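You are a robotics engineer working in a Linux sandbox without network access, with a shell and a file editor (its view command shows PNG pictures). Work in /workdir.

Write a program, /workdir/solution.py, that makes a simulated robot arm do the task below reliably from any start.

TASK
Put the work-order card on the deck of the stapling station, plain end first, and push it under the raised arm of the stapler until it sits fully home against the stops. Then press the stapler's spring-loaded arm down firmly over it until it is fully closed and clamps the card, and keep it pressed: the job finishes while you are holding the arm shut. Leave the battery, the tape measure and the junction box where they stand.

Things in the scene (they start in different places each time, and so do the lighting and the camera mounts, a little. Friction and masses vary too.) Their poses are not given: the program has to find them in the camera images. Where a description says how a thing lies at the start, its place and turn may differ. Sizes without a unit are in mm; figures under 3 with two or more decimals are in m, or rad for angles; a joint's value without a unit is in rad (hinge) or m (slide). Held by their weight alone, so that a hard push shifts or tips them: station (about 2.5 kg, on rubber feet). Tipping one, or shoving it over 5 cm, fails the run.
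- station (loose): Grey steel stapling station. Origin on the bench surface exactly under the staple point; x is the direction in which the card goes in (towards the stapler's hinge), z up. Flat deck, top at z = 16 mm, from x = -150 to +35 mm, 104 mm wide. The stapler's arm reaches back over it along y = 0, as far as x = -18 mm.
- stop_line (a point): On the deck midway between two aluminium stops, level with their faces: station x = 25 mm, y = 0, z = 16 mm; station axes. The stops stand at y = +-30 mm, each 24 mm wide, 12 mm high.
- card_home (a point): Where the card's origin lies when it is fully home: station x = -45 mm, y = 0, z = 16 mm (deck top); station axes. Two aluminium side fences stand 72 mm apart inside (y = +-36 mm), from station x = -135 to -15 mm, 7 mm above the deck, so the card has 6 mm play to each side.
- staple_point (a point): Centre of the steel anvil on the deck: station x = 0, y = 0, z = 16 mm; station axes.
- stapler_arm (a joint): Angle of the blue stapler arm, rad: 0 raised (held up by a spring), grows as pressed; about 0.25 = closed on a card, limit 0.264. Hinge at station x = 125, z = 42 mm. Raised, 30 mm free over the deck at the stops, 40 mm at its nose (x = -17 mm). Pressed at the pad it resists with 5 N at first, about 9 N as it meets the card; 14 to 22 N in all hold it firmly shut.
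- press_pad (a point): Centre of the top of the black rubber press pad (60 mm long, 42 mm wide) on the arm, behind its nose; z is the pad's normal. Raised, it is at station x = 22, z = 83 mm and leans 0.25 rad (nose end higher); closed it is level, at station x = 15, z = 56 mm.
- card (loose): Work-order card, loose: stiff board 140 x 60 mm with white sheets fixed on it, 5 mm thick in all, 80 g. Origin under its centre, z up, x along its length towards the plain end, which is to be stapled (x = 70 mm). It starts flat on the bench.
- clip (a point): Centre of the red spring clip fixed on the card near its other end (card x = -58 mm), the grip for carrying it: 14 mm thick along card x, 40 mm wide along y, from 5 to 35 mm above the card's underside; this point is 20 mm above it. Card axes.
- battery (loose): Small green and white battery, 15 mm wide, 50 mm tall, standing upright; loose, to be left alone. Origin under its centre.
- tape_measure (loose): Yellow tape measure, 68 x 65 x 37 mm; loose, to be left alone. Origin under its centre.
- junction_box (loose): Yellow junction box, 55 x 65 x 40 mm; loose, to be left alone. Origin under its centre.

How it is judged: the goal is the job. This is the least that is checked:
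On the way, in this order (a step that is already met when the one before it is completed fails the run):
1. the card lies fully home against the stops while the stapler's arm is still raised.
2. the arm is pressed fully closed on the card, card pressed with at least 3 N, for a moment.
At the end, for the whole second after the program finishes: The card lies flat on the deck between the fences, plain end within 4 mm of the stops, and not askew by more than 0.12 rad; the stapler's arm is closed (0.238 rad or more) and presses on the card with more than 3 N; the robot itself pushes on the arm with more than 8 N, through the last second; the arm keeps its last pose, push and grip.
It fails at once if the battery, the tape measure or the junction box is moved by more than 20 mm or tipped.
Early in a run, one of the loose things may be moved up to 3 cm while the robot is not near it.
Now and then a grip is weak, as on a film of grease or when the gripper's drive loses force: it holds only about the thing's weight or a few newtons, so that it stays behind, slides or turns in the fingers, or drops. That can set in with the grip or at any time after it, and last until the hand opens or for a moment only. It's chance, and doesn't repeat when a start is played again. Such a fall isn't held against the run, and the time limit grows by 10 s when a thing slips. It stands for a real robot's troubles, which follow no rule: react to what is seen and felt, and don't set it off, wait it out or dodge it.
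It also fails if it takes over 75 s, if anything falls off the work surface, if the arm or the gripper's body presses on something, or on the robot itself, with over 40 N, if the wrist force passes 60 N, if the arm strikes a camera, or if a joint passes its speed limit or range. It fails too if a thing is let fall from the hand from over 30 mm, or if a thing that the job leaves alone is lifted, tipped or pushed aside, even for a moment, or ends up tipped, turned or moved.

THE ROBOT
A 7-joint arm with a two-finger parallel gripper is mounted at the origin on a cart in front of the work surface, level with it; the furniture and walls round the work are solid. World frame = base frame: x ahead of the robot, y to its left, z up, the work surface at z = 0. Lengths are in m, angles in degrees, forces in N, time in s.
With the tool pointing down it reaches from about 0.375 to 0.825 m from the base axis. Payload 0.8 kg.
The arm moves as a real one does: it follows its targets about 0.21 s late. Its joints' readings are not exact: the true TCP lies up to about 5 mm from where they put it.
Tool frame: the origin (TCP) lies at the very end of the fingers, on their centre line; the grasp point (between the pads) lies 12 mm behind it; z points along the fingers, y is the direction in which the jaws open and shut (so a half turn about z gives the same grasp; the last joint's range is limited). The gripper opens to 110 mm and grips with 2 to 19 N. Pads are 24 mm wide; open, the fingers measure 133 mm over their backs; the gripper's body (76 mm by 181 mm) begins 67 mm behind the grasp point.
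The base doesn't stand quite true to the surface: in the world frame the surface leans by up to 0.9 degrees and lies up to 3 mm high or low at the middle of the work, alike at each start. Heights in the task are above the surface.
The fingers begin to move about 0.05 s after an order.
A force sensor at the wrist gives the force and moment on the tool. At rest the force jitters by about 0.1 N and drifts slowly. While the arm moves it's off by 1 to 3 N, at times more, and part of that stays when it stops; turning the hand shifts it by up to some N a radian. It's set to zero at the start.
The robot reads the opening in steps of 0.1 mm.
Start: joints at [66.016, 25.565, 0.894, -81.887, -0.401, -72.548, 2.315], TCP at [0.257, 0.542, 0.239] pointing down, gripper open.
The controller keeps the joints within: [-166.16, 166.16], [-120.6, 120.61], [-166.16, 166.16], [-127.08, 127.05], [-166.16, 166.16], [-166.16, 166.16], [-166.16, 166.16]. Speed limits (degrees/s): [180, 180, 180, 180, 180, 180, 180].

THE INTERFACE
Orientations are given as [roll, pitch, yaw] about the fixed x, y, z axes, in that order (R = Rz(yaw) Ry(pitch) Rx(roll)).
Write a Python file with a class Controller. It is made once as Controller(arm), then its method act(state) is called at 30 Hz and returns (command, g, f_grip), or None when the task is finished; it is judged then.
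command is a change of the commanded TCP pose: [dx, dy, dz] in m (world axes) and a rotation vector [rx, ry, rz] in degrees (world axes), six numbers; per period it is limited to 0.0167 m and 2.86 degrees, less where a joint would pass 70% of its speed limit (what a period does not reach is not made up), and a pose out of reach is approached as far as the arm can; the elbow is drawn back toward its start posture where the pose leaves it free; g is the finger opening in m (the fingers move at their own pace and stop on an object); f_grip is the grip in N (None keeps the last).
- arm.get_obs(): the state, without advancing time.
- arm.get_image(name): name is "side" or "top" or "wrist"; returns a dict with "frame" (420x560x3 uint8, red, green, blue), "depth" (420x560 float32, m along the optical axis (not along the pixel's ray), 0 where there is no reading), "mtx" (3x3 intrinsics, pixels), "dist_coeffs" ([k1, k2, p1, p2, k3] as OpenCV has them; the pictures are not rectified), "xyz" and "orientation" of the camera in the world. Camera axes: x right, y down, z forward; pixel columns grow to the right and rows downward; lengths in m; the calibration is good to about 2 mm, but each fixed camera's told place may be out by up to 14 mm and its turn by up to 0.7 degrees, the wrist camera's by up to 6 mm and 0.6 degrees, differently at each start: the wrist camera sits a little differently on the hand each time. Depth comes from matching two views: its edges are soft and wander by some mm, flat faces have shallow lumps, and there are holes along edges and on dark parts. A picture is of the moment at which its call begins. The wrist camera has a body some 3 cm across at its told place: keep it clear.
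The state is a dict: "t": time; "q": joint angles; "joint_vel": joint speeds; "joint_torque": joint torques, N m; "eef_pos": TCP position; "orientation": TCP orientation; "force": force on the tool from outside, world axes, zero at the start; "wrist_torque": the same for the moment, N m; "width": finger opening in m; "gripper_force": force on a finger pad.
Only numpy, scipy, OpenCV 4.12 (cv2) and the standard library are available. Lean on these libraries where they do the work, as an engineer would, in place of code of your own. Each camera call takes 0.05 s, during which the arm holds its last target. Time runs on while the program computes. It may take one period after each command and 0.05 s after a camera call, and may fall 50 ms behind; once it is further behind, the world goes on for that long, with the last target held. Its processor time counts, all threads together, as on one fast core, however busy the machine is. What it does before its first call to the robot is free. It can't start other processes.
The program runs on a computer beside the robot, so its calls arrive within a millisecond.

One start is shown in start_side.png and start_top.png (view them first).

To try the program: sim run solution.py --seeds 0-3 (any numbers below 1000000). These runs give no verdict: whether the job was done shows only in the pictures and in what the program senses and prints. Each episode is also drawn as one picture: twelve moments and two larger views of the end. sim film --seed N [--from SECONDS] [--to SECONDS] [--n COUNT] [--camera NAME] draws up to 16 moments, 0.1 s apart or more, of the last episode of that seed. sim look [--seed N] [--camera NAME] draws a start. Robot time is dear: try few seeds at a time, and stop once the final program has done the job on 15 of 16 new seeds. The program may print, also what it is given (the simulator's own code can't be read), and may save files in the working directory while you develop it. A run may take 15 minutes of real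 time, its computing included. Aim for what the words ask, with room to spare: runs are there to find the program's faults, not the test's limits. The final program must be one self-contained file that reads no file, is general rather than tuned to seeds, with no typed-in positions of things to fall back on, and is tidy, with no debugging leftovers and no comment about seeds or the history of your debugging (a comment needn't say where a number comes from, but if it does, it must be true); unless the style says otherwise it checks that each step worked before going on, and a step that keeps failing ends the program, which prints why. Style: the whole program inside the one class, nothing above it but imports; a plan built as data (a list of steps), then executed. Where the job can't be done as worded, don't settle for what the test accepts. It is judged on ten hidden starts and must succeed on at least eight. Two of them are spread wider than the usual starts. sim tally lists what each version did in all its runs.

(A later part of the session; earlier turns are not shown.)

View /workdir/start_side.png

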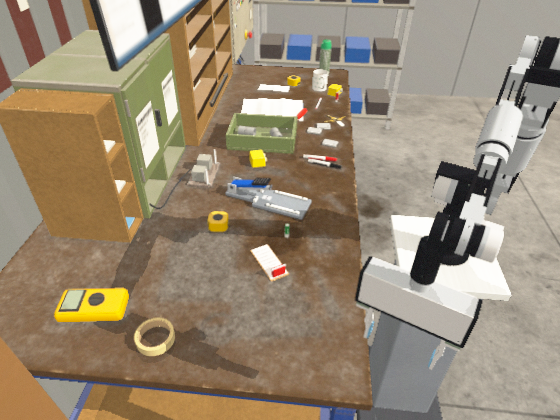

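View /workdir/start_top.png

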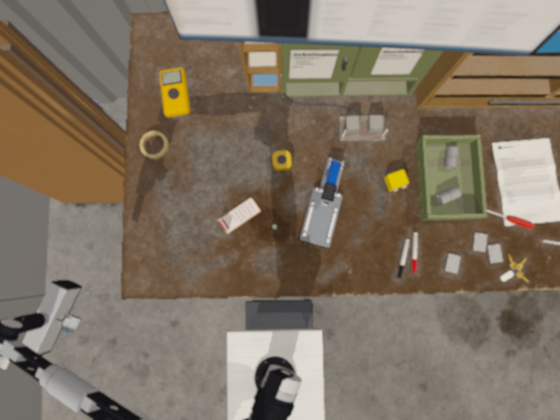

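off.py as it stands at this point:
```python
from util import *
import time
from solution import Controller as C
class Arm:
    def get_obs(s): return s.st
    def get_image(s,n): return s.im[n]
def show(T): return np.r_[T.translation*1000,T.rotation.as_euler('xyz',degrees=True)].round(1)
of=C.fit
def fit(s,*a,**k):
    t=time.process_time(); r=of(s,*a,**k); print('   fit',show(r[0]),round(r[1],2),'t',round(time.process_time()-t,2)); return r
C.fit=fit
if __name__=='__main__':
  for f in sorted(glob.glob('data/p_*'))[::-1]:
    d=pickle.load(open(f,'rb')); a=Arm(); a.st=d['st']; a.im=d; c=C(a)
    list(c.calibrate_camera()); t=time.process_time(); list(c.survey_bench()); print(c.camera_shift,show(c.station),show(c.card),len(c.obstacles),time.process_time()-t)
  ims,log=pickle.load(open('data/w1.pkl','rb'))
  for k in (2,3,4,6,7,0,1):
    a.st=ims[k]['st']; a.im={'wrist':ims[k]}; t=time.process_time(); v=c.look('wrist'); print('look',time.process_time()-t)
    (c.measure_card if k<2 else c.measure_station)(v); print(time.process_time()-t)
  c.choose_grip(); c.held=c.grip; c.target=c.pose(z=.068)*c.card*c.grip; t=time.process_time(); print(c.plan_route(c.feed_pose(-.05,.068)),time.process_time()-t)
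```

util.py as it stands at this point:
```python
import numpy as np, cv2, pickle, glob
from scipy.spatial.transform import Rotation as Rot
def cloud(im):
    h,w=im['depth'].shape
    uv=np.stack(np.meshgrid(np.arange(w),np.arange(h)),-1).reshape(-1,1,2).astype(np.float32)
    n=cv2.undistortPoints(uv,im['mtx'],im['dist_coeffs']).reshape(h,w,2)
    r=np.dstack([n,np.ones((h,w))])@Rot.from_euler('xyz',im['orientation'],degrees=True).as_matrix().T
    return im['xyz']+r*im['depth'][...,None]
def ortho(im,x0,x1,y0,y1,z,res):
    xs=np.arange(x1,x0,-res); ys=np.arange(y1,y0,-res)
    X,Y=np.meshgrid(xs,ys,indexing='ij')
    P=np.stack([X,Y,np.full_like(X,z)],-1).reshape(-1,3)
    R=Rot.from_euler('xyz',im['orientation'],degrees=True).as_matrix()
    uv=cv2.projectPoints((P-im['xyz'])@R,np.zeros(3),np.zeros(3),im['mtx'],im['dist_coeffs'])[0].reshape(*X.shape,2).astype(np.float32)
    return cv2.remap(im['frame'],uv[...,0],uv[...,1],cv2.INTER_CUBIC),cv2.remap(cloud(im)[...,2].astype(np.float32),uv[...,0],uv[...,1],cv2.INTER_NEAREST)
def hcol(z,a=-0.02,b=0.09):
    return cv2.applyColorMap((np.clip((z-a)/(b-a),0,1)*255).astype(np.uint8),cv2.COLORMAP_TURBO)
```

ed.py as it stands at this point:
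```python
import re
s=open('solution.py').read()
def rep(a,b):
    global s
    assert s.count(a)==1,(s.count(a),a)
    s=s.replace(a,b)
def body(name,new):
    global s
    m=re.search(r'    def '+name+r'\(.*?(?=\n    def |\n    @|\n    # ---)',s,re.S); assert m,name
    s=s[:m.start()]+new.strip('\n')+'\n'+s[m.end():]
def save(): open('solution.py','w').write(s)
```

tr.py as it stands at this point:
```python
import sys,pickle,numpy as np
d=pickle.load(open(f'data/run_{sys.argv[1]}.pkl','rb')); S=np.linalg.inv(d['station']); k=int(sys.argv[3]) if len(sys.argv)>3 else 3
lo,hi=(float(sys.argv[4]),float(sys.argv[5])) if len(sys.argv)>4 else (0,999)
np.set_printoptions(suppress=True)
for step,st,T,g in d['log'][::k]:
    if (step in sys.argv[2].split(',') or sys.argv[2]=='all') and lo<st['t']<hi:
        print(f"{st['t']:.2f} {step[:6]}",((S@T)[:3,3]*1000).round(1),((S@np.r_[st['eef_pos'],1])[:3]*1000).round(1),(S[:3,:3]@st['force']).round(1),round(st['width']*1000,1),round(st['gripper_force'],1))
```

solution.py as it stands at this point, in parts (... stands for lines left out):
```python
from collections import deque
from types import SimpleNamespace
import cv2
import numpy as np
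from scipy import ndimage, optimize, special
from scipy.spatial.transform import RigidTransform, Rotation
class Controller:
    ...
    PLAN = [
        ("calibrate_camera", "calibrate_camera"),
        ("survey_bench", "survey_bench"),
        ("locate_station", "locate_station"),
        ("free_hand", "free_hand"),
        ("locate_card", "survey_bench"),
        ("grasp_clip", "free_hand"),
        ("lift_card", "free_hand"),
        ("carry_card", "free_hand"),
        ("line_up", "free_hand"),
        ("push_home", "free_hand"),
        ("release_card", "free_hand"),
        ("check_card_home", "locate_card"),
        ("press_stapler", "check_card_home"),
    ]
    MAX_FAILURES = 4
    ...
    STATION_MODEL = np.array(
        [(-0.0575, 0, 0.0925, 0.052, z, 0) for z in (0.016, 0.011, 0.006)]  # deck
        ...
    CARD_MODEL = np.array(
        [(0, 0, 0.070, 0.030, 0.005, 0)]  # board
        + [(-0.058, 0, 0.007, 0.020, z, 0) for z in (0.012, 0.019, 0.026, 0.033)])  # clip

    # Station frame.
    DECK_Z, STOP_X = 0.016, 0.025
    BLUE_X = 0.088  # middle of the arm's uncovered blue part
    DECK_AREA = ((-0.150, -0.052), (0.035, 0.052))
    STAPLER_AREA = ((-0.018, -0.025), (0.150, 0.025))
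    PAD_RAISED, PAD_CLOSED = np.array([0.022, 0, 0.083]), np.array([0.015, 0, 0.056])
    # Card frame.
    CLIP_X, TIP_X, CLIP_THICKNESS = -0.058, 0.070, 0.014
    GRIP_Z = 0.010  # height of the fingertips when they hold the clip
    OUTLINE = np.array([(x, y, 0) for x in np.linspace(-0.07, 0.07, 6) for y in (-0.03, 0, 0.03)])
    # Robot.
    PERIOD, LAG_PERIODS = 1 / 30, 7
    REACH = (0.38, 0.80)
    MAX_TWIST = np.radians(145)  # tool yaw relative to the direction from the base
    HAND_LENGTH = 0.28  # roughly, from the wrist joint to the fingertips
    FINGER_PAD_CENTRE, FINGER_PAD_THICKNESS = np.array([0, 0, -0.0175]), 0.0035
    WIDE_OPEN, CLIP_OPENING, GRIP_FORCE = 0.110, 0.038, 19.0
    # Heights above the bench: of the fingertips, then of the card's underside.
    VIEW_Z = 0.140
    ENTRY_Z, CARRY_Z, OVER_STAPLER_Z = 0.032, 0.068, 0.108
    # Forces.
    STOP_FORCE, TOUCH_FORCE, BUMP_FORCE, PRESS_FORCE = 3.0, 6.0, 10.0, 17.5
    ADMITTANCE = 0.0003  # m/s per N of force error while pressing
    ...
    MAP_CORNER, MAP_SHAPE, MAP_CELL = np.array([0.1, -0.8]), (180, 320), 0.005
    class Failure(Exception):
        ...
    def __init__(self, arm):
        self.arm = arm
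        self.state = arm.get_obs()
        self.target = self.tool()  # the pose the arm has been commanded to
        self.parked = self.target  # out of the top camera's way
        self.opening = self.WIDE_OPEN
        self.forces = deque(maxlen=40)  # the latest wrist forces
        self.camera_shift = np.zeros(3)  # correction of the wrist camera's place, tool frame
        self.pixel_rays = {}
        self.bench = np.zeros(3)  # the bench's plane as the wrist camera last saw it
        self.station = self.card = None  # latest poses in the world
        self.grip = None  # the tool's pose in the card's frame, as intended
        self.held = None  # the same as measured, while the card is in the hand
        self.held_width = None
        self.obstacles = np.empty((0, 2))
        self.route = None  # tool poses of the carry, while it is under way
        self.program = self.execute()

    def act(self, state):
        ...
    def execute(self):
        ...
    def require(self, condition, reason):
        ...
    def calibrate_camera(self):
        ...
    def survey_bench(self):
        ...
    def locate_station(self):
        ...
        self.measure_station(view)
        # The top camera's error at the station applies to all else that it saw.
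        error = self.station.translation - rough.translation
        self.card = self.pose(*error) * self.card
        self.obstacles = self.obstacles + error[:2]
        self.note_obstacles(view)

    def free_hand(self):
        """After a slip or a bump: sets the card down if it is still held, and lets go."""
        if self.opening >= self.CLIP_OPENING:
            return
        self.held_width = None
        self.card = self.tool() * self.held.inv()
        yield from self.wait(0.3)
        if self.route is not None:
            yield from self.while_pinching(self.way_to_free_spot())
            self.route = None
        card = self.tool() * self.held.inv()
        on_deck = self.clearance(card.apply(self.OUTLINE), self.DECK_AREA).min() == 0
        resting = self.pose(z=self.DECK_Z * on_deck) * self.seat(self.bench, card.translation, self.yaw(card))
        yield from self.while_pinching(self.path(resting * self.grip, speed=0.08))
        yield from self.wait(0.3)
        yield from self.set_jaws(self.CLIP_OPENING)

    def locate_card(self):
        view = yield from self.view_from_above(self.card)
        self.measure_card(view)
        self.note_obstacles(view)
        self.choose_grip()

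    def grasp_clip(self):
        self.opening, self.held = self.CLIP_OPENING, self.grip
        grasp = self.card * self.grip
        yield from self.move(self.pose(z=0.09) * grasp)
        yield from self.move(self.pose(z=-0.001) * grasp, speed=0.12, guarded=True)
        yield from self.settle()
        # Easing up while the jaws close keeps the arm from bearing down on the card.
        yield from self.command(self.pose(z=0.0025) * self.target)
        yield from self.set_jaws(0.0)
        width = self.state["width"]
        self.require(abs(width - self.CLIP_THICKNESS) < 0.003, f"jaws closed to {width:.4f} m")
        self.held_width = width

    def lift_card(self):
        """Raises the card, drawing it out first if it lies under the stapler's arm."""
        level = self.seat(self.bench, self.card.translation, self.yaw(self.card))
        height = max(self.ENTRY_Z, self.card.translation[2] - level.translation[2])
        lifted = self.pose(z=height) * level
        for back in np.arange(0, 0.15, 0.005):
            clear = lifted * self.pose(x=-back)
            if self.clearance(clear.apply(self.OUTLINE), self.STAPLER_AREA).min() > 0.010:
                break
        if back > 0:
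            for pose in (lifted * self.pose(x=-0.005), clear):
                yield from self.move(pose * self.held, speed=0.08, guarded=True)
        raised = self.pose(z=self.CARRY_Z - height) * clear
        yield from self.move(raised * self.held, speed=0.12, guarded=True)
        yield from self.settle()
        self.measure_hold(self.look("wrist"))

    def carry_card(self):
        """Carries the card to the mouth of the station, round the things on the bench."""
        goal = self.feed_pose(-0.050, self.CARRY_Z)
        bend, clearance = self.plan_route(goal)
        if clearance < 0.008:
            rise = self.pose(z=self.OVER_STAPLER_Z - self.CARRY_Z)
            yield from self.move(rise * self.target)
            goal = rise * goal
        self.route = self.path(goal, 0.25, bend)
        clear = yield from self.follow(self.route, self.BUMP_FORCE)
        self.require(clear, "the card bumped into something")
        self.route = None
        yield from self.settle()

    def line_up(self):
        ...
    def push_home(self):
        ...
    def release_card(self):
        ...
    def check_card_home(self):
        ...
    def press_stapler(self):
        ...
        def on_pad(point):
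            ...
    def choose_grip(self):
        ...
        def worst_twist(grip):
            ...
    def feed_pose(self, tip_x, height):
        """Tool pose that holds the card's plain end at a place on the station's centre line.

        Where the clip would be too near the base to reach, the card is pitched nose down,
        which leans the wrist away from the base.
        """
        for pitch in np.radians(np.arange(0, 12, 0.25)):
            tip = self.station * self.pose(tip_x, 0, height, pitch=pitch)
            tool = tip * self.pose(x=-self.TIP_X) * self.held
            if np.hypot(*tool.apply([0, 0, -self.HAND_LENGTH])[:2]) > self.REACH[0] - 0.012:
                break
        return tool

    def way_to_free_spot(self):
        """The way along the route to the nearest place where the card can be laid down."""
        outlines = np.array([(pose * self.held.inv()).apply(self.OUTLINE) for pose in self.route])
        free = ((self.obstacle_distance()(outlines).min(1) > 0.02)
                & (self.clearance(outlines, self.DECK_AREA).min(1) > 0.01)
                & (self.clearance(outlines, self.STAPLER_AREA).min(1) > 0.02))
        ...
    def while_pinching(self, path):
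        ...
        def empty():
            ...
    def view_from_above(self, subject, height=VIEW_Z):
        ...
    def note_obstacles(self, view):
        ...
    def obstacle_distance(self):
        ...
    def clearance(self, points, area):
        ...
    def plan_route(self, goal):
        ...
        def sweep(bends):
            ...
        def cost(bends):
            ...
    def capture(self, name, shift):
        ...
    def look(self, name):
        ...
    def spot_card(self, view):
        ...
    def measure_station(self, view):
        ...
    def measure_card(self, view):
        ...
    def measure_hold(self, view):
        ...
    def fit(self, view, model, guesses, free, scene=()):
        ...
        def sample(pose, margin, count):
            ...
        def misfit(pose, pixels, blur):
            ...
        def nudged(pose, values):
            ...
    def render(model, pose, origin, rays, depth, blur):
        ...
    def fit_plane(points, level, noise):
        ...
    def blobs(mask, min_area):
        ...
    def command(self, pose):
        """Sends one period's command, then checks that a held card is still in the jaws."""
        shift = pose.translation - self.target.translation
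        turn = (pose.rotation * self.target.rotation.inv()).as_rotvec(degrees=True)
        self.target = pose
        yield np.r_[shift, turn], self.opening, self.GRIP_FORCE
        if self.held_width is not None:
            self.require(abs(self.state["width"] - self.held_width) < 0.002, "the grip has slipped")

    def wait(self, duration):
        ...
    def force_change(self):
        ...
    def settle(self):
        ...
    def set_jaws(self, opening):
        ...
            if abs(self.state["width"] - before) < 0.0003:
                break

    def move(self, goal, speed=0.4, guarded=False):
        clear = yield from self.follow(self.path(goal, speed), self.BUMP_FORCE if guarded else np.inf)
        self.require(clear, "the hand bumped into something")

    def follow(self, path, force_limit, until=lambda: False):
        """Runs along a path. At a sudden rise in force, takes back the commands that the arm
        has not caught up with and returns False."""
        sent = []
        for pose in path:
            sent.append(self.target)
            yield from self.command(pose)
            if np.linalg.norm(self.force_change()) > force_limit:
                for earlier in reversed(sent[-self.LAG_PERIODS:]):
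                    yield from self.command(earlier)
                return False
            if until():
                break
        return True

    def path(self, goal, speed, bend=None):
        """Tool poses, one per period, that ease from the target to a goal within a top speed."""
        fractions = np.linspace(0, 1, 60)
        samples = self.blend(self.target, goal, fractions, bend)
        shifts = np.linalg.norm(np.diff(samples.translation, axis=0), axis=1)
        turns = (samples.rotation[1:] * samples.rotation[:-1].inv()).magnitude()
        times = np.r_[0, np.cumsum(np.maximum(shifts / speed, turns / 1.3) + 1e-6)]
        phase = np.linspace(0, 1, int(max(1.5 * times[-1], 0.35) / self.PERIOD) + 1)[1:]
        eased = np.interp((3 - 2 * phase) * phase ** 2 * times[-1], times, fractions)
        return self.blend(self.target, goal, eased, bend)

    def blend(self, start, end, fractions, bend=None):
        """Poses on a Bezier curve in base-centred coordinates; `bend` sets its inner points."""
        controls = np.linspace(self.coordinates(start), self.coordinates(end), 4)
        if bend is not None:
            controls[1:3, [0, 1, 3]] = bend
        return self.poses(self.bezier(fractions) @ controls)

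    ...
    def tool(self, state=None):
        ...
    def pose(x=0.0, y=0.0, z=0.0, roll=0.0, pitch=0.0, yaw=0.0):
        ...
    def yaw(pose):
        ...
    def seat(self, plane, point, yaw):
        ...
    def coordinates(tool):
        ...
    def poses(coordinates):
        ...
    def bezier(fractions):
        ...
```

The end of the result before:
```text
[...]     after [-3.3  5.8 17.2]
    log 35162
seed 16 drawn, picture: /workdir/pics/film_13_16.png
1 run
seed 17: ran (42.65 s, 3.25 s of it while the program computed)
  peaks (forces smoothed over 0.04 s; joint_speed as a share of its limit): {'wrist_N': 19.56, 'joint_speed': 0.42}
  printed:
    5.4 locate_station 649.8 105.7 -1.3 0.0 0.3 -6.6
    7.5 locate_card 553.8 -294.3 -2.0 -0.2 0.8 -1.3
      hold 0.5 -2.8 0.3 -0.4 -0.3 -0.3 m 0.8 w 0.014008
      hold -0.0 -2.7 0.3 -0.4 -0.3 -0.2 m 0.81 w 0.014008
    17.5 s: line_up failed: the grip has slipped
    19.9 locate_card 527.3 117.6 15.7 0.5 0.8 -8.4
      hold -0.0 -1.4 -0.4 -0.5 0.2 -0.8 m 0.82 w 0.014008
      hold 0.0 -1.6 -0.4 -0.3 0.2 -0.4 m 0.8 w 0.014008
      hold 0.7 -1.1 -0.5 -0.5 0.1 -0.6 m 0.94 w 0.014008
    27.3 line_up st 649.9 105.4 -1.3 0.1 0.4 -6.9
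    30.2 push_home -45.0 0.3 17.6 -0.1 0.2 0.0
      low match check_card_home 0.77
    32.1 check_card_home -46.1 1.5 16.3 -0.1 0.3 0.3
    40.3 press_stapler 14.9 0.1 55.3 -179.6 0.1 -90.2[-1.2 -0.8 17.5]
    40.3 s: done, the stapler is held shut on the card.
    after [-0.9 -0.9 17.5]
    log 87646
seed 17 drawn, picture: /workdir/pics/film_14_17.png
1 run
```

```bash
cd /workdir; cat > inj.py <<'E'

Logged = Controller
class Controller(Logged):
    def check_card_home(s):
        yield from super().check_card_home()
        if MODE=='recheck' and not hasattr(s,'once'):
            s.once=1; raise s.Failure('injected')
    def act(s,st):
        if MODE=='alarm' and hasattr(s,'t0') and st['t']>s.t0 and not hasattr(s,'over'):
            s.over=1; s.held_width+=0.005
        r=super().act(st)
        if r is None: return r
        if s.step==STEP and not hasattr(s,'t0'):
            if MODE!='edge': s.t0=st['t']+DELAY
            elif s.clearance((s.tool()*s.held.inv()).translation,s.DECK_AREA)<DELAY: s.t0=st['t']
        if hasattr(s,'t0') and st['t']>s.t0 and not hasattr(s,'over'):
            if MODE in('drop','edge'):
                if st['t']<s.t0+0.3: return r[0],0.035,r[2]
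        return r
E
. ./fn.sh; inj carry_card 0.03 edge 18-19;  inj carry_card 0.005 edge 21; inj carry_card 2.0 alarm 20; inj x 0 recheck 22
```

```text
seed 18: ran (40.37 s, 2.95 s of it while the program computed)
  peaks (forces smoothed over 0.04 s; joint_speed as a share of its limit): {'wrist_N': 19.58, 'joint_speed': 0.48}
  printed:
    5.2 locate_station 608.2 -180.3 -2.8 -0.0 0.2 -19.5
    7.3 locate_card 505.3 197.4 -1.2 0.5 0.3 9.5
      hold 0.2 0.9 0.7 0.2 -0.0 -0.1 m 0.8 w 0.013872
    14.8 s: carry_card failed: the grip has slipped
    17.4 locate_card 514.1 -75.0 11.8 -26.3 0.4 -3.0
      hold 0.8 4.0 1.3 0.7 -0.6 -0.0 m 0.81 w 0.013872
      hold 0.3 3.9 1.2 0.6 -0.4 0.3 m 0.81 w 0.013872
      hold 1.4 3.5 1.1 0.5 -0.4 -0.0 m 0.94 w 0.013872
    25.2 line_up st 607.6 -181.4 -1.7 0.0 0.2 -19.6
    28.1 push_home -44.9 0.3 17.6 0.1 0.2 0.0
      low match check_card_home 0.76
    30.0 check_card_home -46.0 -1.8 16.3 0.5 0.3 -0.6
    38.0 press_stapler 14.7 1.4 55.8 179.7 -0.1 90.0[-2.3  1.6 17.5]
    38.0 s: done, the stapler is held shut on the card.
    after [-2.   1.3 17.2]
    log 21229
seed 19: stopped at 19.55 s: the force at the wrist passed 60 N (19.55 s, 1.56 s of it while the program computed)
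  peaks (forces smoothed over 0.04 s; joint_speed as a share of its limit): {'wrist_N': 62.58, 'joint_speed': 0.57}
  printed:
    4.4 locate_station 479.2 -117.9 -0.9 0.4 0.2 -20.6
    6.8 locate_card 585.7 354.2 -0.7 1.2 0.2 7.4
      hold 0.4 -0.3 0.4 0.1 -0.1 0.1 m 0.81 w 0.013872
    15.2 s: carry_card failed: the grip has slipped
    17.8 locate_card 394.0 -18.2 17.9 -15.9 -7.3 -46.4
seed 18 drawn, picture: /workdir/pics/film_16_18.png
seed 19 drawn, picture: /workdir/pics/film_16_19.png
2 run
seed 21: ran (38.48 s, 3.06 s of it while the program computed)
  peaks (forces smoothed over 0.04 s; joint_speed as a share of its limit): {'wrist_N': 19.35, 'joint_speed': 0.39}
  printed:
    3.9 locate_station 605.5 143.6 0.3 0.3 -0.2 -18.6
    5.6 locate_card 602.7 -112.0 -1.1 0.3 0.0 -31.7
      hold 0.2 0.6 0.4 0.2 -0.4 0.5 m 0.8 w 0.013872
    11.7 s: carry_card failed: the grip has slipped
    14.3 locate_card 475.3 170.0 19.1 -6.3 -12.1 -6.7
      hold 0.4 3.4 0.9 0.4 -0.5 0.3 m 0.81 w 0.013872
      hold 0.5 3.2 1.0 0.3 -0.5 0.4 m 0.81 w 0.013872
      hold 1.0 2.7 0.8 0.5 -0.5 0.5 m 0.93 w 0.013872
    22.1 line_up st 624.7 142.4 1.6 0.3 -0.1 -18.9
    25.1 push_home -44.5 0.7 17.4 0.0 0.2 0.1
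      low match check_card_home 0.72
    27.1 check_card_home -45.8 -0.3 16.2 -0.1 0.4 -0.5
    36.1 press_stapler 14.4 0.3 53.7 179.7 -0.3 89.8[-2.1  0.5 17.4]
    36.1 s: done, the stapler is held shut on the card.
    after [-2.1  0.9 17.2]
    log 29496
seed 21 drawn, picture: /workdir/pics/film_17_21.png
1 run
seed 20: ran (45.13 s, 2.72 s of it while the program computed)
  peaks (forces smoothed over 0.04 s; joint_speed as a share of its limit): {'wrist_N': 19.58, 'joint_speed': 0.24}
  printed:
    5.4 locate_station 508.1 -278.4 0.5 0.1 0.0 0.3
    8.3 locate_card 517.8 299.6 1.0 0.6 -0.1 46.2
      hold 0.7 -1.7 0.2 -0.5 -0.4 -0.1 m 0.8 w 0.013872
    14.2 s: carry_card failed: the grip has slipped
    18.4 locate_card 602.9 116.7 -0.1 0.5 0.1 46.6
      hold 1.0 -2.3 -0.2 -0.5 -0.5 -0.3 m 0.8 w 0.013872
      hold 0.0 -2.0 -0.2 -1.0 -0.6 0.3 m 0.8 w 0.013872
      hold 1.1 -1.7 -0.3 -0.6 -0.5 -0.1 m 0.92 w 0.013872
    29.0 line_up st 506.9 -277.9 1.1 0.1 0.1 0.9
    32.0 push_home -44.6 0.1 17.7 -0.0 0.2 -0.1
      low match check_card_home 0.71
    33.9 check_card_home -45.7 1.5 16.1 -0.4 0.2 1.0
    42.8 press_stapler 14.5 0.1 53.5 -179.7 -0.3 -90.0[ 1.8 -5.6 17.8]
    42.8 s: done, the stapler is held shut on the card.
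    after [ 2.  -5.9 17.3]
    log 9797
seed 20 drawn, picture: /workdir/pics/film_18_20.png
1 run
seed 22: ran (50.44 s, 3.21 s of it while the program computed)
  peaks (forces smoothed over 0.04 s; joint_speed as a share of its limit): {'wrist_N': 19.74, 'joint_speed': 0.4}
  printed:
    5.2 locate_station 497.6 -251.7 -0.9 -0.5 0.3 6.9
    7.8 locate_card 559.7 280.9 -0.8 0.1 0.2 43.8
      hold 0.4 0.4 0.3 -0.4 -0.2 0.0 m 0.8 w 0.013872
      hold 0.1 0.5 0.3 -0.1 -0.1 0.3 m 0.81 w 0.013872
      hold 1.0 0.9 0.2 -0.2 -0.1 -0.2 m 0.95 w 0.013872
    20.0 line_up st 496.1 -251.2 -1.0 -0.5 0.4 6.9
    23.1 push_home -44.0 0.0 18.3 -0.0 0.1 -0.1
      low match check_card_home 0.74
    24.9 s: check_card_home failed: injected
    26.5 locate_card 452.1 -256.2 15.4 -0.7 0.6 6.4
      hold 0.2 -1.4 -0.2 -0.3 -0.3 0.0 m 0.82 w 0.013872
      hold -0.1 -1.6 -0.2 -0.4 -0.3 0.1 m 0.8 w 0.013872
      hold 0.7 -1.2 -0.3 0.1 -0.2 0.1 m 0.93 w 0.013872
    35.0 line_up st 496.8 -251.5 -1.0 -0.4 0.3 6.5
    38.0 push_home -44.9 0.1 17.7 -0.0 0.2 -0.1
      low match check_card_home 0.74
    39.9 check_card_home -45.8 0.7 16.3 -0.2 0.5 -0.0
    48.1 press_stapler 14.9 0.4 55.1 -179.7 -0.3 -90.1[-0.1  3.1 17.3]
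    48.1 s: done, the stapler is held shut on the card.
    after [-0.1  3.6 17.4]
    log 17623
seed 22 drawn, picture: /workdir/pics/film_19_22.png
1 run
```

```bash
cd /workdir; sim film --seed 19 --from 17 --to 19.6 --n 8 --camera wrist;  sim film --seed 19 --from 14.5 --to 19.6 --n 12 --camera side; python3 - <<'E'
from off import *
d=pickle.load(open('data/run_29496.pkl','rb'))
for step in dict.fromkeys(l[0] for l in d['log']):
    F=np.array([l[1]['force'] for l in d['log'] if l[0]==step]); print(step,np.abs(F).max(0).round(1))
a=Arm(); a.st=d['ims'][0][2]; a.im={'wrist':d['ims'][0][3]}; c=C(a); list(c.calibrate_camera())
from scipy.spatial.transform import RigidTransform as T
c.station=T.from_matrix(d['station']); c.card=c.pose(2,0,0)
for step,n,st,im in d['ims']:
    if n=='wrist' and step in('locate_station','locate_card'):
        a.st=st;a.im={'wrist':im}; print(step,st['t'])
        try: c.measure_station(c.look('wrist'))
        except Exception as e: print(e)
E
```

```text
picture: /workdir/pics/part_0_19.png
picture: /workdir/pics/part_1_19.png
calibrate_camera [0.1 0.1 0.2]
survey_bench [0.3 0.2 0.2]
locate_station [1.4 2.  1.5]
locate_card [1.5 2.5 1.6]
grasp_clip [2.1 1.6 1.4]
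lift_card [1.  1.1 2.1]
carry_card [2.1 1.6 2. ]
free_hand [0.8 1.9 1. ]
line_up [1.1 0.8 1.8]
push_home [3.2 1.4 1.5]
release_card [4.8 1.5 1.4]
check_card_home [1.3 1.4 1.3]
press_stapler [ 5.2  2.6 19.2]
after [ 2.3  1.2 17.5]
locate_station 3.875
   fit [ 6.056e+02  1.436e+02  3.000e-01  3.000e-01 -2.000e-01 -1.870e+01] 0.83 t 0.67
locate_card 5.6417
the subject is out of sight
locate_card 14.2583
   fit [ 6.238e+02  1.436e+02  1.500e+00  4.000e-01 -1.000e-01 -1.870e+01] 0.65 t 0.75
```

View /workdir/pics/part_0_19.png

View /workdir/pics/part_1_19.png

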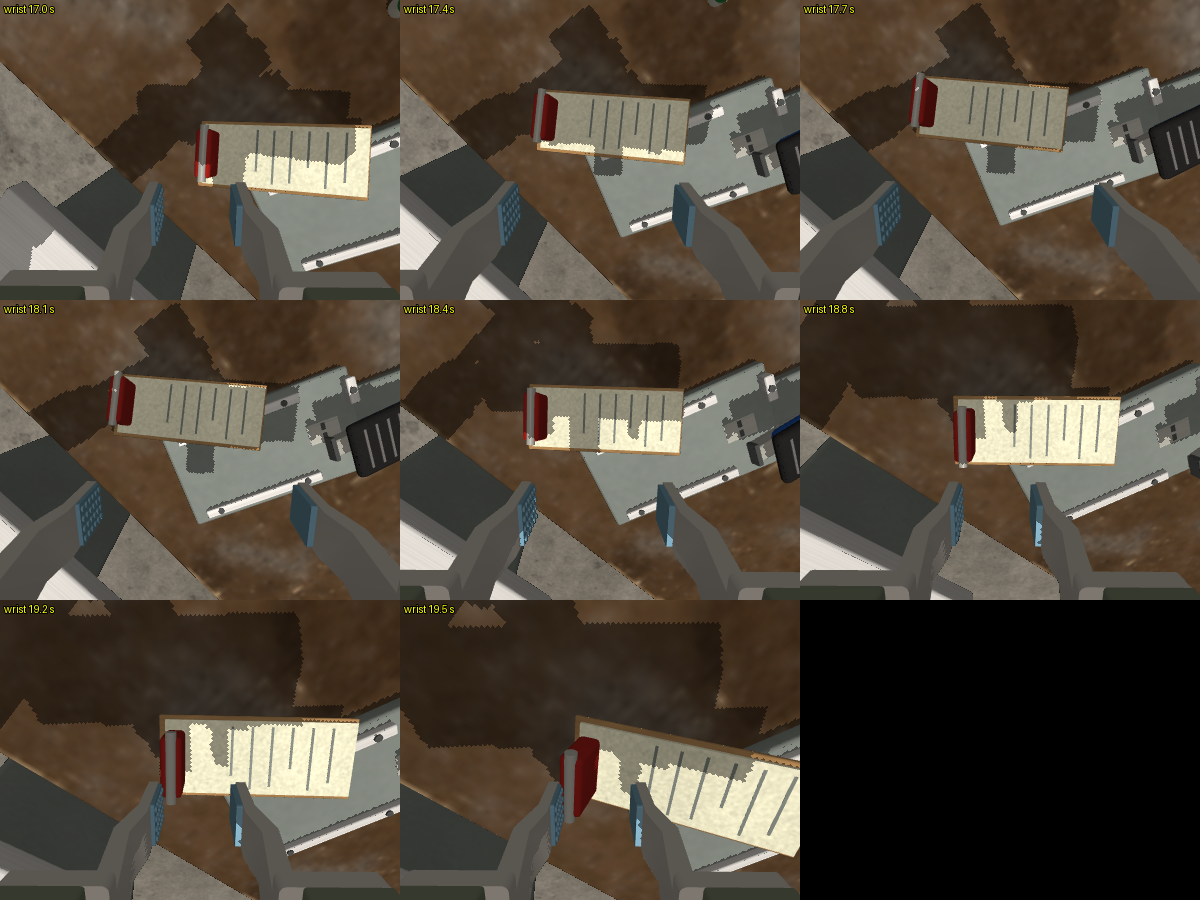

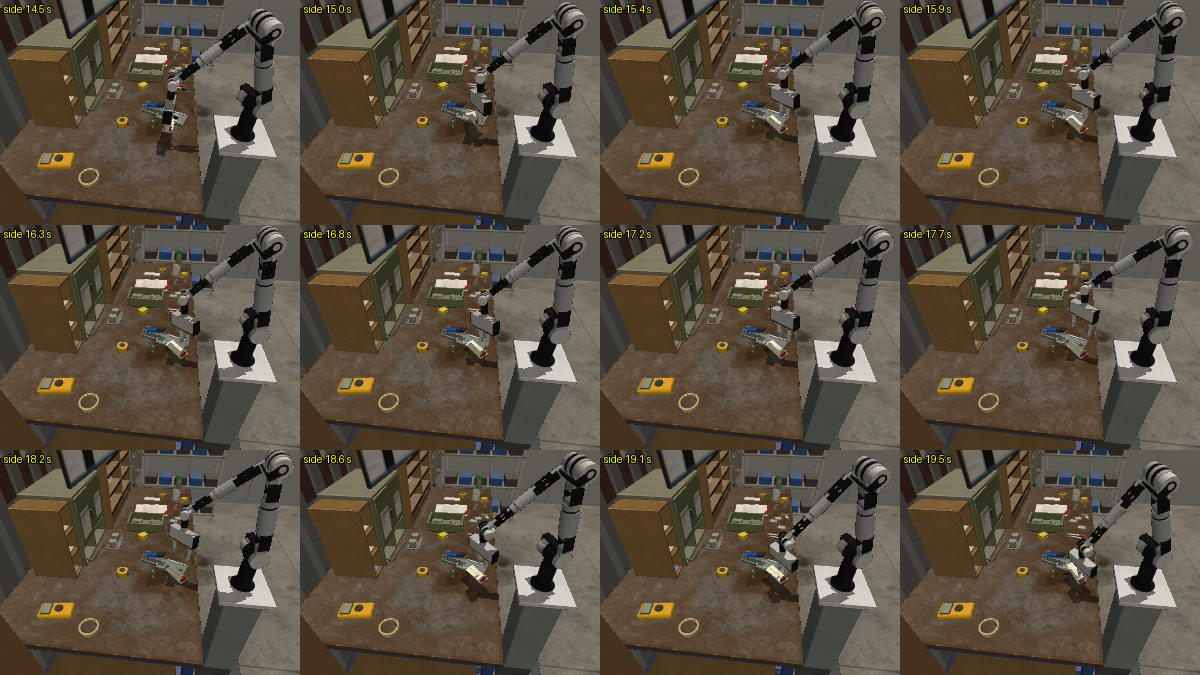

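```bash
cd /workdir; cat > t4.py <<'E'
from util import *
from scipy.optimize import least_squares
import itertools
S=[]
for f in glob.glob('data/run_*'): S+=[l[1] for l in pickle.load(open(f,'rb'))['log'][::25]]
S+=[l[0] for l in pickle.load(open('data/w1.pkl','rb'))[1][::5]]
q=np.radians([s['q'] for s in S]);E=np.array([s['eef_pos'] for s in S]);O=Rot.from_euler('xyz',[s['orientation'] for s in S],degrees=True)
def chain(sg):
    R=Rot.identity(len(q)); out=[]
    for i,ax in enumerate('zyzyzyz'): R=R*Rot.from_euler(ax,sg[i]*q[:,i]); out.append(R)
    return out
best=min(((R[-1].inv()*O*(R[-1][0].inv()*O[0]).inv()).magnitude().max(),sg) for sg in itertools.product((1,-1),repeat=7) for R in [chain(sg)]); print(best)
Rs=chain(best[1])
A=np.concatenate([np.tile([[0],[0],[1.]],(len(q),1,1))]+[Rs[i].as_matrix()[:,:,c] for i,c in((0,[0,1]),(2,[0,2]),(4,[0,1,2]),(6,[2]),(3,[0]),(5,[0]))],2).reshape(-1,11)
x=np.linalg.lstsq(A,E.ravel(),rcond=None)[0]; print(x.round(4),abs(A@x-E.ravel()).max())
W=E-O.apply([0,0,abs(x[8])]); r=np.hypot(W[:,0],W[:,1])
for k in np.argsort(r)[:12]: print(r[k].round(3),W[k,2].round(3),np.degrees(q[k]).round(0))
E
python3 t4.py
```

```text
(np.float64(1.295786255823814e-15), (1, 1, 1, -1, 1, -1, 1))
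[ 0.2548  0.0044  0.0477  0.007   0.4771 -0.0306 -0.0683  0.4134  0.3182
  0.0296  0.0139] 0.012601900245390874
0.344 0.373 [   6.   21.  -33. -127.   19.  -38. -152.]
0.345 0.365 [   4.   22.  -32. -127.   21.  -36. -154.]
0.345 0.365 [   4.   22.  -32. -127.   20.  -36. -154.]
0.346 0.365 [   4.   22.  -31. -127.   20.  -36. -153.]
0.349 0.366 [   2.   21.  -29. -127.   18.  -36. -151.]
0.352 0.407 [  10.   18.  -36. -124.   15.  -44. -147.]
0.358 0.371 [  -3.   19.  -20. -127.   12.  -36. -143.]
0.36 0.411 [  13.   18.  -34. -122.   21.  -40.   38.]
0.362 0.447 [  14.   15.  -38. -120.   12.  -50. -142.]
0.367 0.467 [  16.   13.  -38. -118.   10.  -53. -139.]
0.369 0.378 [  -8.   17.  -13. -126.    7.  -37. -137.]
0.369 0.36 [ -12.   20.  -15. -127.    7.  -34. -125.]
```

```bash
cd /workdir; python3 - <<'E'
import ed,re
from ed import rep,body,save
body('free_hand','''
    def free_hand(self):
        """After a slip or a bump: lays the card down if it is still held, and lets go."""
        if self.opening >= self.CLIP_OPENING:
            return
        self.held_width = None
        self.card = self.tool() * self.held.inv()
        yield from self.wait(0.3)
        card = self.tool() * self.grip.inv()
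        level = self.seat(self.bench, card.translation, self.yaw(card))
        height = card.translation[2] - level.translation[2]
        between_fences = self.clearance(level.apply(self.OUTLINE), self.LANE_AREA).max() == 0
        if height > self.ENTRY_Z + 0.015 and not between_fences:
            level = self.free_spot(level)
            yield from self.while_pinching(self.pose(z=height) * level * self.grip, speed=0.12)
        on_deck = self.clearance(level.apply(self.OUTLINE), self.DECK_AREA).min() == 0
        resting = self.pose(z=self.DECK_Z * on_deck) * level
        yield from self.while_pinching(resting * self.grip, speed=0.05)
        yield from self.wait(0.3)
        yield from self.set_jaws(self.CLIP_OPENING)
''')
body('way_to_free_spot','''
    def free_spot(self, card):
        """The nearest place within reach where a card can lie clear of everything else."""
        steps = np.linspace(-0.2, 0.2, 41)
        shifts = np.stack(np.meshgrid(steps, steps, 0), axis=-1).reshape(-1, 1, 3)
        outline = card.apply(self.OUTLINE)
        radius = np.linalg.norm((card * self.grip).translation + shifts[:, 0], axis=1)
        free = ((self.obstacle_distance()(outline + shifts).min(1) > 0.025)
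                & (self.clearance(outline + shifts, self.DECK_AREA).min(1) > 0.010)
                & (self.clearance(outline + shifts, self.STAPLER_AREA).min(1) > 0.025)
                & (self.clearance(outline + shifts / 2, self.STAPLER_AREA).min(1) > 0.010)
                & (radius > self.REACH[0]) & (radius < self.REACH[1]))
        return self.pose(*min(shifts[free, 0], key=np.linalg.norm, default=np.zeros(3))) * card
''')
body('while_pinching','''
    def while_pinching(self, goal, speed):
        """Moves towards a goal until the card meets something or the jaws are empty."""
        def empty():
            if self.state["width"] < self.CLIP_THICKNESS / 2:
                return True
            self.card = self.tool() * self.held.inv()
            return False

        if not empty():
            yield from self.follow(self.path(goal, speed), self.TOUCH_FORCE, until=empty)
''')
body('grasp_clip','''
    def grasp_clip(self):
        self.opening, self.held = self.CLIP_OPENING, self.grip
        self.require(self.card.rotation.as_matrix()[2, 2] > 0.8, "the card lies too steeply")
        grasp = self.lean_into_reach(self.card * self.grip)
        yield from self.move(grasp * self.pose(z=-0.100))
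        yield from self.move(grasp * self.pose(z=-0.036), speed=0.15, limit=self.BUMP_FORCE)
        yield from self.settle()
        self.require(self.on_target(), "the clip is out of reach")
        yield from self.move(grasp * self.pose(z=0.001), speed=0.05, limit=self.TOUCH_FORCE)
        yield from self.wait(0.3)
        # Easing up while the jaws close keeps the arm from bearing down on the card.
        yield from self.command(self.pose(z=0.002) * self.target)
        yield from self.set_jaws(0.0)
        width = self.state["width"]
        self.require(-0.003 < width - self.CLIP_THICKNESS < 0.008, f"the jaws closed to {width:.4f} m")
        self.held_width = width
''')
rep('''        self.route = self.path(goal, 0.25, bend)
        clear = yield from self.follow(self.route, self.BUMP_FORCE)
        self.require(clear, "the card bumped into something")
        self.route = None
''','''        yield from self.move(goal, speed=0.25, limit=self.BUMP_FORCE, bend=bend)
''')
rep('''        self.route = None  # tool poses of the carry, while it is under way
''','')
body('move','''
    def move(self, goal, speed=0.4, limit=np.inf, bend=None):
        """Moves to a goal; fails if the wrist force jumps by more than a limit on the way."""
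        clear = yield from self.follow(self.path(goal, speed, bend), limit)
        self.require(clear, "the hand bumped into something")
''')
body('settle','''
    def on_target(self):
        error = self.tool().inv() * self.target
        return np.linalg.norm(error.translation) < 0.005 and error.rotation.magnitude() < 0.015

    def settle(self):
        """Lets the arm catch up with its target, and makes up for commands that it cut short."""
        yield from self.wait(0.45)
        if not self.on_target():
            yield from self.wait(0.3)
        if not self.on_target():
            goal, self.target = self.target, self.tool()
            yield from self.move(goal, speed=0.05, limit=self.BUMP_FORCE)
            yield from self.wait(0.45)
''')
ed.s=ed.s.replace("guarded=True","limit=self.BUMP_FORCE").replace("force_limit","limit")
rep('''        fractions = np.linspace(0, 1, 60)
''','''        goal = self.lean_into_reach(goal)
        fractions = np.linspace(0, 1, 60)
''')
rep('''    def blend(self''','''    def lean_into_reach(self, tool):
        """Tilts a tool pose about the fingertips just enough for the wrist to be within reach."""
        x, y, _ = tool.apply([0, 0, -self.HAND_LENGTH])
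        radius = np.hypot(x, y)
        angle = (np.clip(radius, *self.WRIST_REACH) - radius) / self.HAND_LENGTH
        lean = Rotation.from_rotvec(np.array([-y, x, 0]) * angle / radius)
        return RigidTransform.from_components(tool.translation, lean * tool.rotation)

    def blend(self''')
rep("> self.REACH[0] - 0.012:","> self.WRIST_REACH[0]:")
rep('''    REACH = (0.38, 0.80)
''','''    REACH, WRIST_REACH = (0.38, 0.80), (0.368, 0.82)  # distances from the base axis
''')
rep("HAND_LENGTH = 0.28  # roughly, from","HAND_LENGTH = 0.32  # from")
rep('''    STAPLER_AREA =''','''    LANE_AREA = ((-0.200, -0.037), (0.030, 0.037))  # between the fences, and the way in
    STAPLER_AREA =''')
rep('''            self.require(abs(self.state["width"] - self.held_width) < 0.002, "the grip has slipped")
''','''            self.require(self.state["width"] > self.CLIP_THICKNESS - 0.003, "the card has dropped")
            self.require(self.state["width"] < self.held_width + 0.002, "the jaws are being prised open")
''')
rep('''        yield from self.settle()
        self.measure_hold(self.look("wrist"))
        yield from self.move(self.feed_pose(0.005''','''        yield from self.settle()
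        self.require(self.on_target(), "the station is out of reach")
        self.measure_hold(self.look("wrist"))
        yield from self.move(self.feed_pose(0.005''')
save()
E
sed -i 's/s.held_width+=0.005/s.held_width-=0.005/' inj.py; . ./fn.sh; inj carry_card 0.03 edge 19; inj carry_card 0.03 edge 29;  inj carry_card 2.2 alarm 26
```

```text
seed 19: ran (44.15 s, 2.6 s of it while the program computed)
  peaks (forces smoothed over 0.04 s; joint_speed as a share of its limit): {'wrist_N': 21.51, 'joint_speed': 0.59}
  printed:
    4.7 locate_station 479.0 -117.8 -0.9 0.4 0.2 -20.6
    7.0 locate_card 585.5 354.4 -0.8 0.9 0.2 7.7
      hold 0.3 -0.5 0.5 0.2 0.1 -0.0 m 0.81 w 0.013872
    16.3 s: carry_card failed: the jaws are being prised open
    18.9 locate_card 394.0 -20.3 18.0 -18.2 -6.3 -40.5
      hold 0.6 2.0 0.2 1.1 -0.2 -0.1 m 0.81 w 0.013872
      hold 0.3 1.9 0.2 1.1 -0.3 0.0 m 0.81 w 0.013872
      hold 0.7 1.5 0.1 0.8 -0.2 0.2 m 0.93 w 0.013872
    29.9 line_up st 478.5 -120.5 -0.0 0.3 0.2 -21.0
    32.9 push_home -45.7 0.5 16.7 -0.0 0.3 0.1
      low match check_card_home 0.73
    34.8 check_card_home -46.2 -1.1 16.3 0.4 0.4 -0.8
    41.8 press_stapler 14.3 0.5 54.9 179.8 0.0 90.1[-2.5  1.1 17.1]
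    41.8 s: done, the stapler is held shut on the card.
    after [-2.2  1.  16.8]
    log 58493
seed 19 drawn, picture: /workdir/pics/film_20_19.png
1 run
seed 29: ran (45.41 s, 3.09 s of it while the program computed)
  peaks (forces smoothed over 0.04 s; joint_speed as a share of its limit): {'wrist_N': 19.83, 'joint_speed': 0.49}
  printed:
    4.0 locate_station 505.7 155.5 1.3 0.3 0.3 -10.3
    6.4 locate_card 713.2 -228.9 -2.7 0.0 0.5 -2.6
      hold 0.6 1.4 -0.2 0.5 -0.1 0.2 m 0.8 w 0.013872
    17.4 s: carry_card failed: the jaws are being prised open
    20.0 locate_card 406.1 102.9 17.3 16.6 6.5 -30.7
      hold 0.4 -0.8 -0.3 3.6 -0.2 0.6 m 0.8 w 0.013872
      hold 0.8 -1.0 -0.3 3.4 -0.2 0.9 m 0.8 w 0.013872
      hold 0.8 -1.4 -0.5 3.3 -0.3 0.7 m 0.93 w 0.013872
    29.6 line_up st 504.8 156.6 1.2 0.4 0.3 -10.6
    32.6 push_home -44.7 0.4 17.5 -0.0 0.2 0.1
      low match check_card_home 0.72
    34.5 check_card_home -45.6 -0.0 16.2 0.3 0.3 -0.8
    43.1 press_stapler 14.7 0.3 53.9 179.7 -0.1 90.0[-2.8  0.3 17.4]
    43.1 s: done, the stapler is held shut on the card.
    after [-2.8  0.4 17.3]
    log 17231
seed 29 drawn, picture: /workdir/pics/film_21_29.png
1 run
seed 26: ran (54.95 s, 3.25 s of it while the program computed)
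  peaks (forces smoothed over 0.04 s; joint_speed as a share of its limit): {'wrist_N': 19.53, 'joint_speed': 0.36}
  printed:
    4.2 locate_station 574.1 82.9 1.5 0.0 0.4 9.7
    5.8 locate_card 512.3 -159.6 1.0 -0.2 0.6 -41.9
      hold 0.5 0.6 -1.4 0.9 0.1 -0.2 m 0.8 w 0.013872
      hold 0.3 0.3 -1.3 0.7 0.2 -0.1 m 0.81 w 0.013872
    13.1 s: line_up failed: the jaws are being prised open
    17.4 locate_card 456.6 61.4 18.4 0.6 0.6 8.7
    21.4 s: lift_card failed: the card has dropped
    23.9 locate_card 454.8 60.4 18.6 0.2 0.7 7.7
    27.8 s: lift_card failed: the card has dropped
    30.3 locate_card 452.7 59.3 18.6 0.4 0.6 6.2
      hold 0.4 0.6 -1.3 0.4 -0.1 0.0 m 0.81 w 0.014008
      hold 1.1 0.4 -1.2 -0.0 -0.1 0.2 m 0.82 w 0.014008
      hold 0.7 0.1 -1.3 0.1 -0.1 0.1 m 0.94 w 0.014008
    38.5 line_up st 574.4 80.5 1.4 0.0 0.4 8.9
    41.5 push_home -44.8 0.1 17.3 0.1 0.3 -0.0
      low match check_card_home 0.68
    43.3 check_card_home -46.0 -2.5 16.1 0.3 0.2 -0.8
    52.6 press_stapler 14.7 0.3 53.0 179.6 -0.0 89.9[-1.9  1.3 17.1]
    52.6 s: done, the stapler is held shut on the card.
    after [-2.   1.2 16.9]
    log 86280
seed 26 drawn, picture: /workdir/pics/film_22_26.png
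1 run
```

```bash
cd /workdir; python3 tr.py 86280 all 2 20.2 21.8; echo; python3 tr.py 86280 all 2 26.7 28; echo;  python3 tr.py 86280 all 6 13 16; sim film --seed 26 --from 20.4 --to 21.9 --n 6 --camera wrist
```

```text
20.22 grasp_ [-178.5   -0.8   25.8] [-178.4   -0.6   28.8] [ 0.2  0.3 -0.1] 37.9 0.0
20.28 grasp_ [-178.5   -0.8   25.8] [-178.4   -0.5   27.8] [ 0.3  0.3 -0.3] 37.9 0.0
20.35 grasp_ [-178.5   -0.8   25.8] [-178.4   -0.5   27.3] [ 0.   0.2 -0.4] 37.9 0.0
20.42 grasp_ [-178.5   -0.8   25.8] [-178.3   -0.5   27. ] [ 0.1  0.2 -0.3] 37.9 0.0
20.48 grasp_ [-178.5   -0.8   27.8] [-178.2   -0.4   26.9] [ 0.1  0.5 -0.3] 37.9 0.0
20.55 grasp_ [-178.5   -0.8   27.8] [-178.2   -0.4   26.8] [ 0.2  0.6 -0.2] 37.4 0.0
20.62 grasp_ [-178.5   -0.8   27.8] [-178.3   -0.5   26.8] [ 0.3  0.8 -0.3] 31.3 0.0
20.68 grasp_ [-178.5   -0.8   27.8] [-178.7   -0.4   26.8] [ 0.1  0.3 -0.3] 22.6 0.0
20.75 grasp_ [-178.5   -0.8   27.8] [-179.    -0.3   26.8] [-0.1  1.2  1. ] 14.0 19.0
20.82 grasp_ [-178.5   -0.8   27.8] [-179.    -0.4   26.8] [0.6 0.  1.3] 14.0 18.8
20.88 grasp_ [-178.5   -0.8   27.8] [-179.    -0.4   26.9] [ 1.4 -0.1  0.5] 14.0 18.8
20.95 lift_c [-178.5   -0.8   29.4] [-179.2   -0.3   27.1] [0.3 0.6 0.4] 14.0 10.7
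21.02 lift_c [-178.6   -0.8   33.6] [-179.5   -0.5   27.3] [ 0.1  0.3 -0.5] 14.0 3.6
21.08 lift_c [-178.6   -0.8   39.8] [-179.7   -0.7   27.9] [ 0.5  0.2 -0.8] 14.1 3.4
21.15 lift_c [-178.7   -0.8   47.2] [-180.4   -0.8   29.6] [ 0.8  0.4 -0.7] 14.1 3.4
21.22 lift_c [-178.7   -0.7   55.2] [-181.6   -0.6   32.8] [-0.3  0.5 -1.2] 14.1 3.4
21.28 lift_c [-178.8   -0.7   63. ] [-182.    -0.6   37.8] [-0.1  0.5 -0.6] 14.0 3.4
21.35 lift_c [-178.8   -0.7   69.9] [-181.5   -0.6   44.4] [-0.4  0.9 -0.8] 13.9 3.4
21.42 free_h [-178.8   -0.7   72.7] [-180.3   -0.5   52. ] [-0.6 -0.3 -0.4] 5.8 0.0
21.48 free_h [-178.8   -0.7   72.7] [-179.3   -0.4   59.6] [ 0.3  0.3 -0.6] 1.5 0.0
21.55 free_h [-178.8   -0.7   72.7] [-178.5   -0.3   65.8] [-0.7 -0.2 -0.3] 0.4 0.0
21.62 free_h [-178.8   -0.7   72.7] [-178.2   -0.3   69.7] [ 0.   0.2 -0.2] 0.4 0.0
21.68 free_h [-178.8   -0.7   72.7] [-178.3   -0.3   71.6] [ 0.4  0.3 -0.2] 0.4 0.0
21.75 free_h [-178.8   -0.7   72.7] [-178.6   -0.3   72.3] [ 0.1 -0.1 -0.3] 0.4 0.0

26.77 grasp_ [-180.4   -0.5   26. ] [-180.3   -0.2   27.6] [-0.   0.5 -0.2] 37.9 0.0
26.83 grasp_ [-180.4   -0.5   26. ] [-180.2   -0.2   27.2] [0.3 0.3 0. ] 37.9 0.0
26.90 grasp_ [-180.5   -0.5   28. ] [-180.2   -0.2   27. ] [ 0.3  0.3 -0.2] 37.9 0.0
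26.97 grasp_ [-180.5   -0.5   28. ] [-180.1   -0.2   26.9] [ 0.1  0.2 -0. ] 37.9 0.0
27.03 grasp_ [-180.5   -0.5   28. ] [-180.1   -0.2   26.9] [ 0.2  0.2 -0. ] 35.0 0.0
27.10 grasp_ [-180.5   -0.5   28. ] [-180.5   -0.2   26.9] [-0.1  0.4 -0.2] 27.1 0.0
27.17 grasp_ [-180.5   -0.5   28. ] [-180.9   -0.2   26.9] [ 0.3  0.3 -0.1] 18.0 0.0
27.23 grasp_ [-180.5   -0.5   28. ] [-180.9   -0.2   27. ] [0.2 0.2 1.3] 14.0 18.9
27.30 grasp_ [-180.5   -0.5   28. ] [-180.9   -0.2   27. ] [0.8 0.4 1.1] 14.0 18.9
27.37 lift_c [-180.5   -0.5   28.4] [-181.    -0.1   27.2] [0.6 0.5 0.6] 14.0 18.9
27.43 lift_c [-180.5   -0.5   31.7] [-181.1   -0.1   27.4] [0.3 0.5 0.2] 14.0 5.3
27.50 lift_c [-180.5   -0.5   37.5] [-181.2   -0.1   27.8] [ 0.7  0.7 -0.5] 14.0 4.3
27.57 lift_c [-180.6   -0.5   45. ] [-181.7    0.    28.9] [ 0.7  1.  -0.8] 14.0 4.2
27.63 lift_c [-180.6   -0.5   53.3] [-182.7    0.3   31.4] [ 0.6 -0.  -0.2] 14.0 4.2
27.70 lift_c [-180.7   -0.5   61.6] [-183.9    0.6   35.8] [-0.3  0.6 -0.8] 14.0 4.2
27.77 lift_c [-180.8   -0.5   69. ] [-183.9    0.4   42.1] [-0.5  1.1 -0.8] 14.0 4.2
27.83 free_h [-180.8   -0.5   72.2] [-182.8    0.2   49.8] [ 1.6  0.1 -0.7] 9.0 0.0
27.90 free_h [-180.8   -0.5   72.2] [-181.6    0.    57.9] [ 0.8 -0.2  0.4] 2.2 0.0
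27.97 free_h [-180.8   -0.5   72.2] [-180.5    0.    64.6] [ 0.5 -0.2  0.7] 0.5 0.0

13.18 free_h [-179.4   -0.9   79.3] [-180.6   -0.6   79.9] [ 0.2  0.2 -1. ] 13.9 19.0
13.38 free_h [-179.4   -0.9   79.3] [-179.6   -0.6   79.9] [-0.2  0.3 -1. ] 13.9 19.0
13.57 free_h [-179.4   -0.9   76.9] [-179.3   -0.7   79.9] [ 0.2  0.4 -0.8] 13.9 19.0
13.78 free_h [-179.4   -0.9   70.7] [-178.9   -0.6   77.9] [-0.   0.5 -1.5] 13.9 19.0
13.97 free_h [-179.3   -0.9   61.9] [-177.3   -0.5   73. ] [ 0.2  0.5 -1.6] 13.9 19.0
14.18 free_h [-179.3   -0.8   51.9] [-175.7   -0.5   65.4] [ 0.5  0.7 -1.2] 13.9 19.0
14.38 free_h [-179.2   -0.8   42. ] [-177.9   -0.5   54.6] [-0.1  0.4 -1.1] 13.9 19.0
14.57 free_h [-179.2   -0.8   33.5] [-178.6   -0.5   44.5] [-0.6  0.4 -1.2] 13.9 19.0
14.78 free_h [-179.1   -0.8   27.8] [-178.8   -0.5   35.8] [ 0.   0.1 -1.1] 13.9 19.0
14.97 free_h [-179.1   -0.8   26.1] [-178.9   -0.5   29.8] [ 0.3 -0.1 -1.2] 13.9 19.0
15.18 free_h [-179.1   -0.8   26.1] [-178.9   -0.5   27.4] [-0.2  0.1 -1. ] 13.9 19.0
15.38 free_h [-179.1   -0.8   26.1] [-179.2   -0.5   26.9] [ 0.1  0.5 -0.2] 17.0 0.0
15.57 free_h [-179.1   -0.8   26.1] [-179.7   -0.6   26.6] [-0.   0.4  0.1] 36.9 0.0
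15.78 free_h [-179.1   -0.8   26.1] [-180.2   -0.6   26.3] [-0.   0.2 -0.5] 37.9 0.0
15.97 locate [-179.2   -0.8   43.6] [-181.3   -0.6   26.3] [-0.4  0.5 -0.4] 37.9 0.0
picture: /workdir/pics/part_2_26.png
```

View /workdir/pics/part_2_26.png

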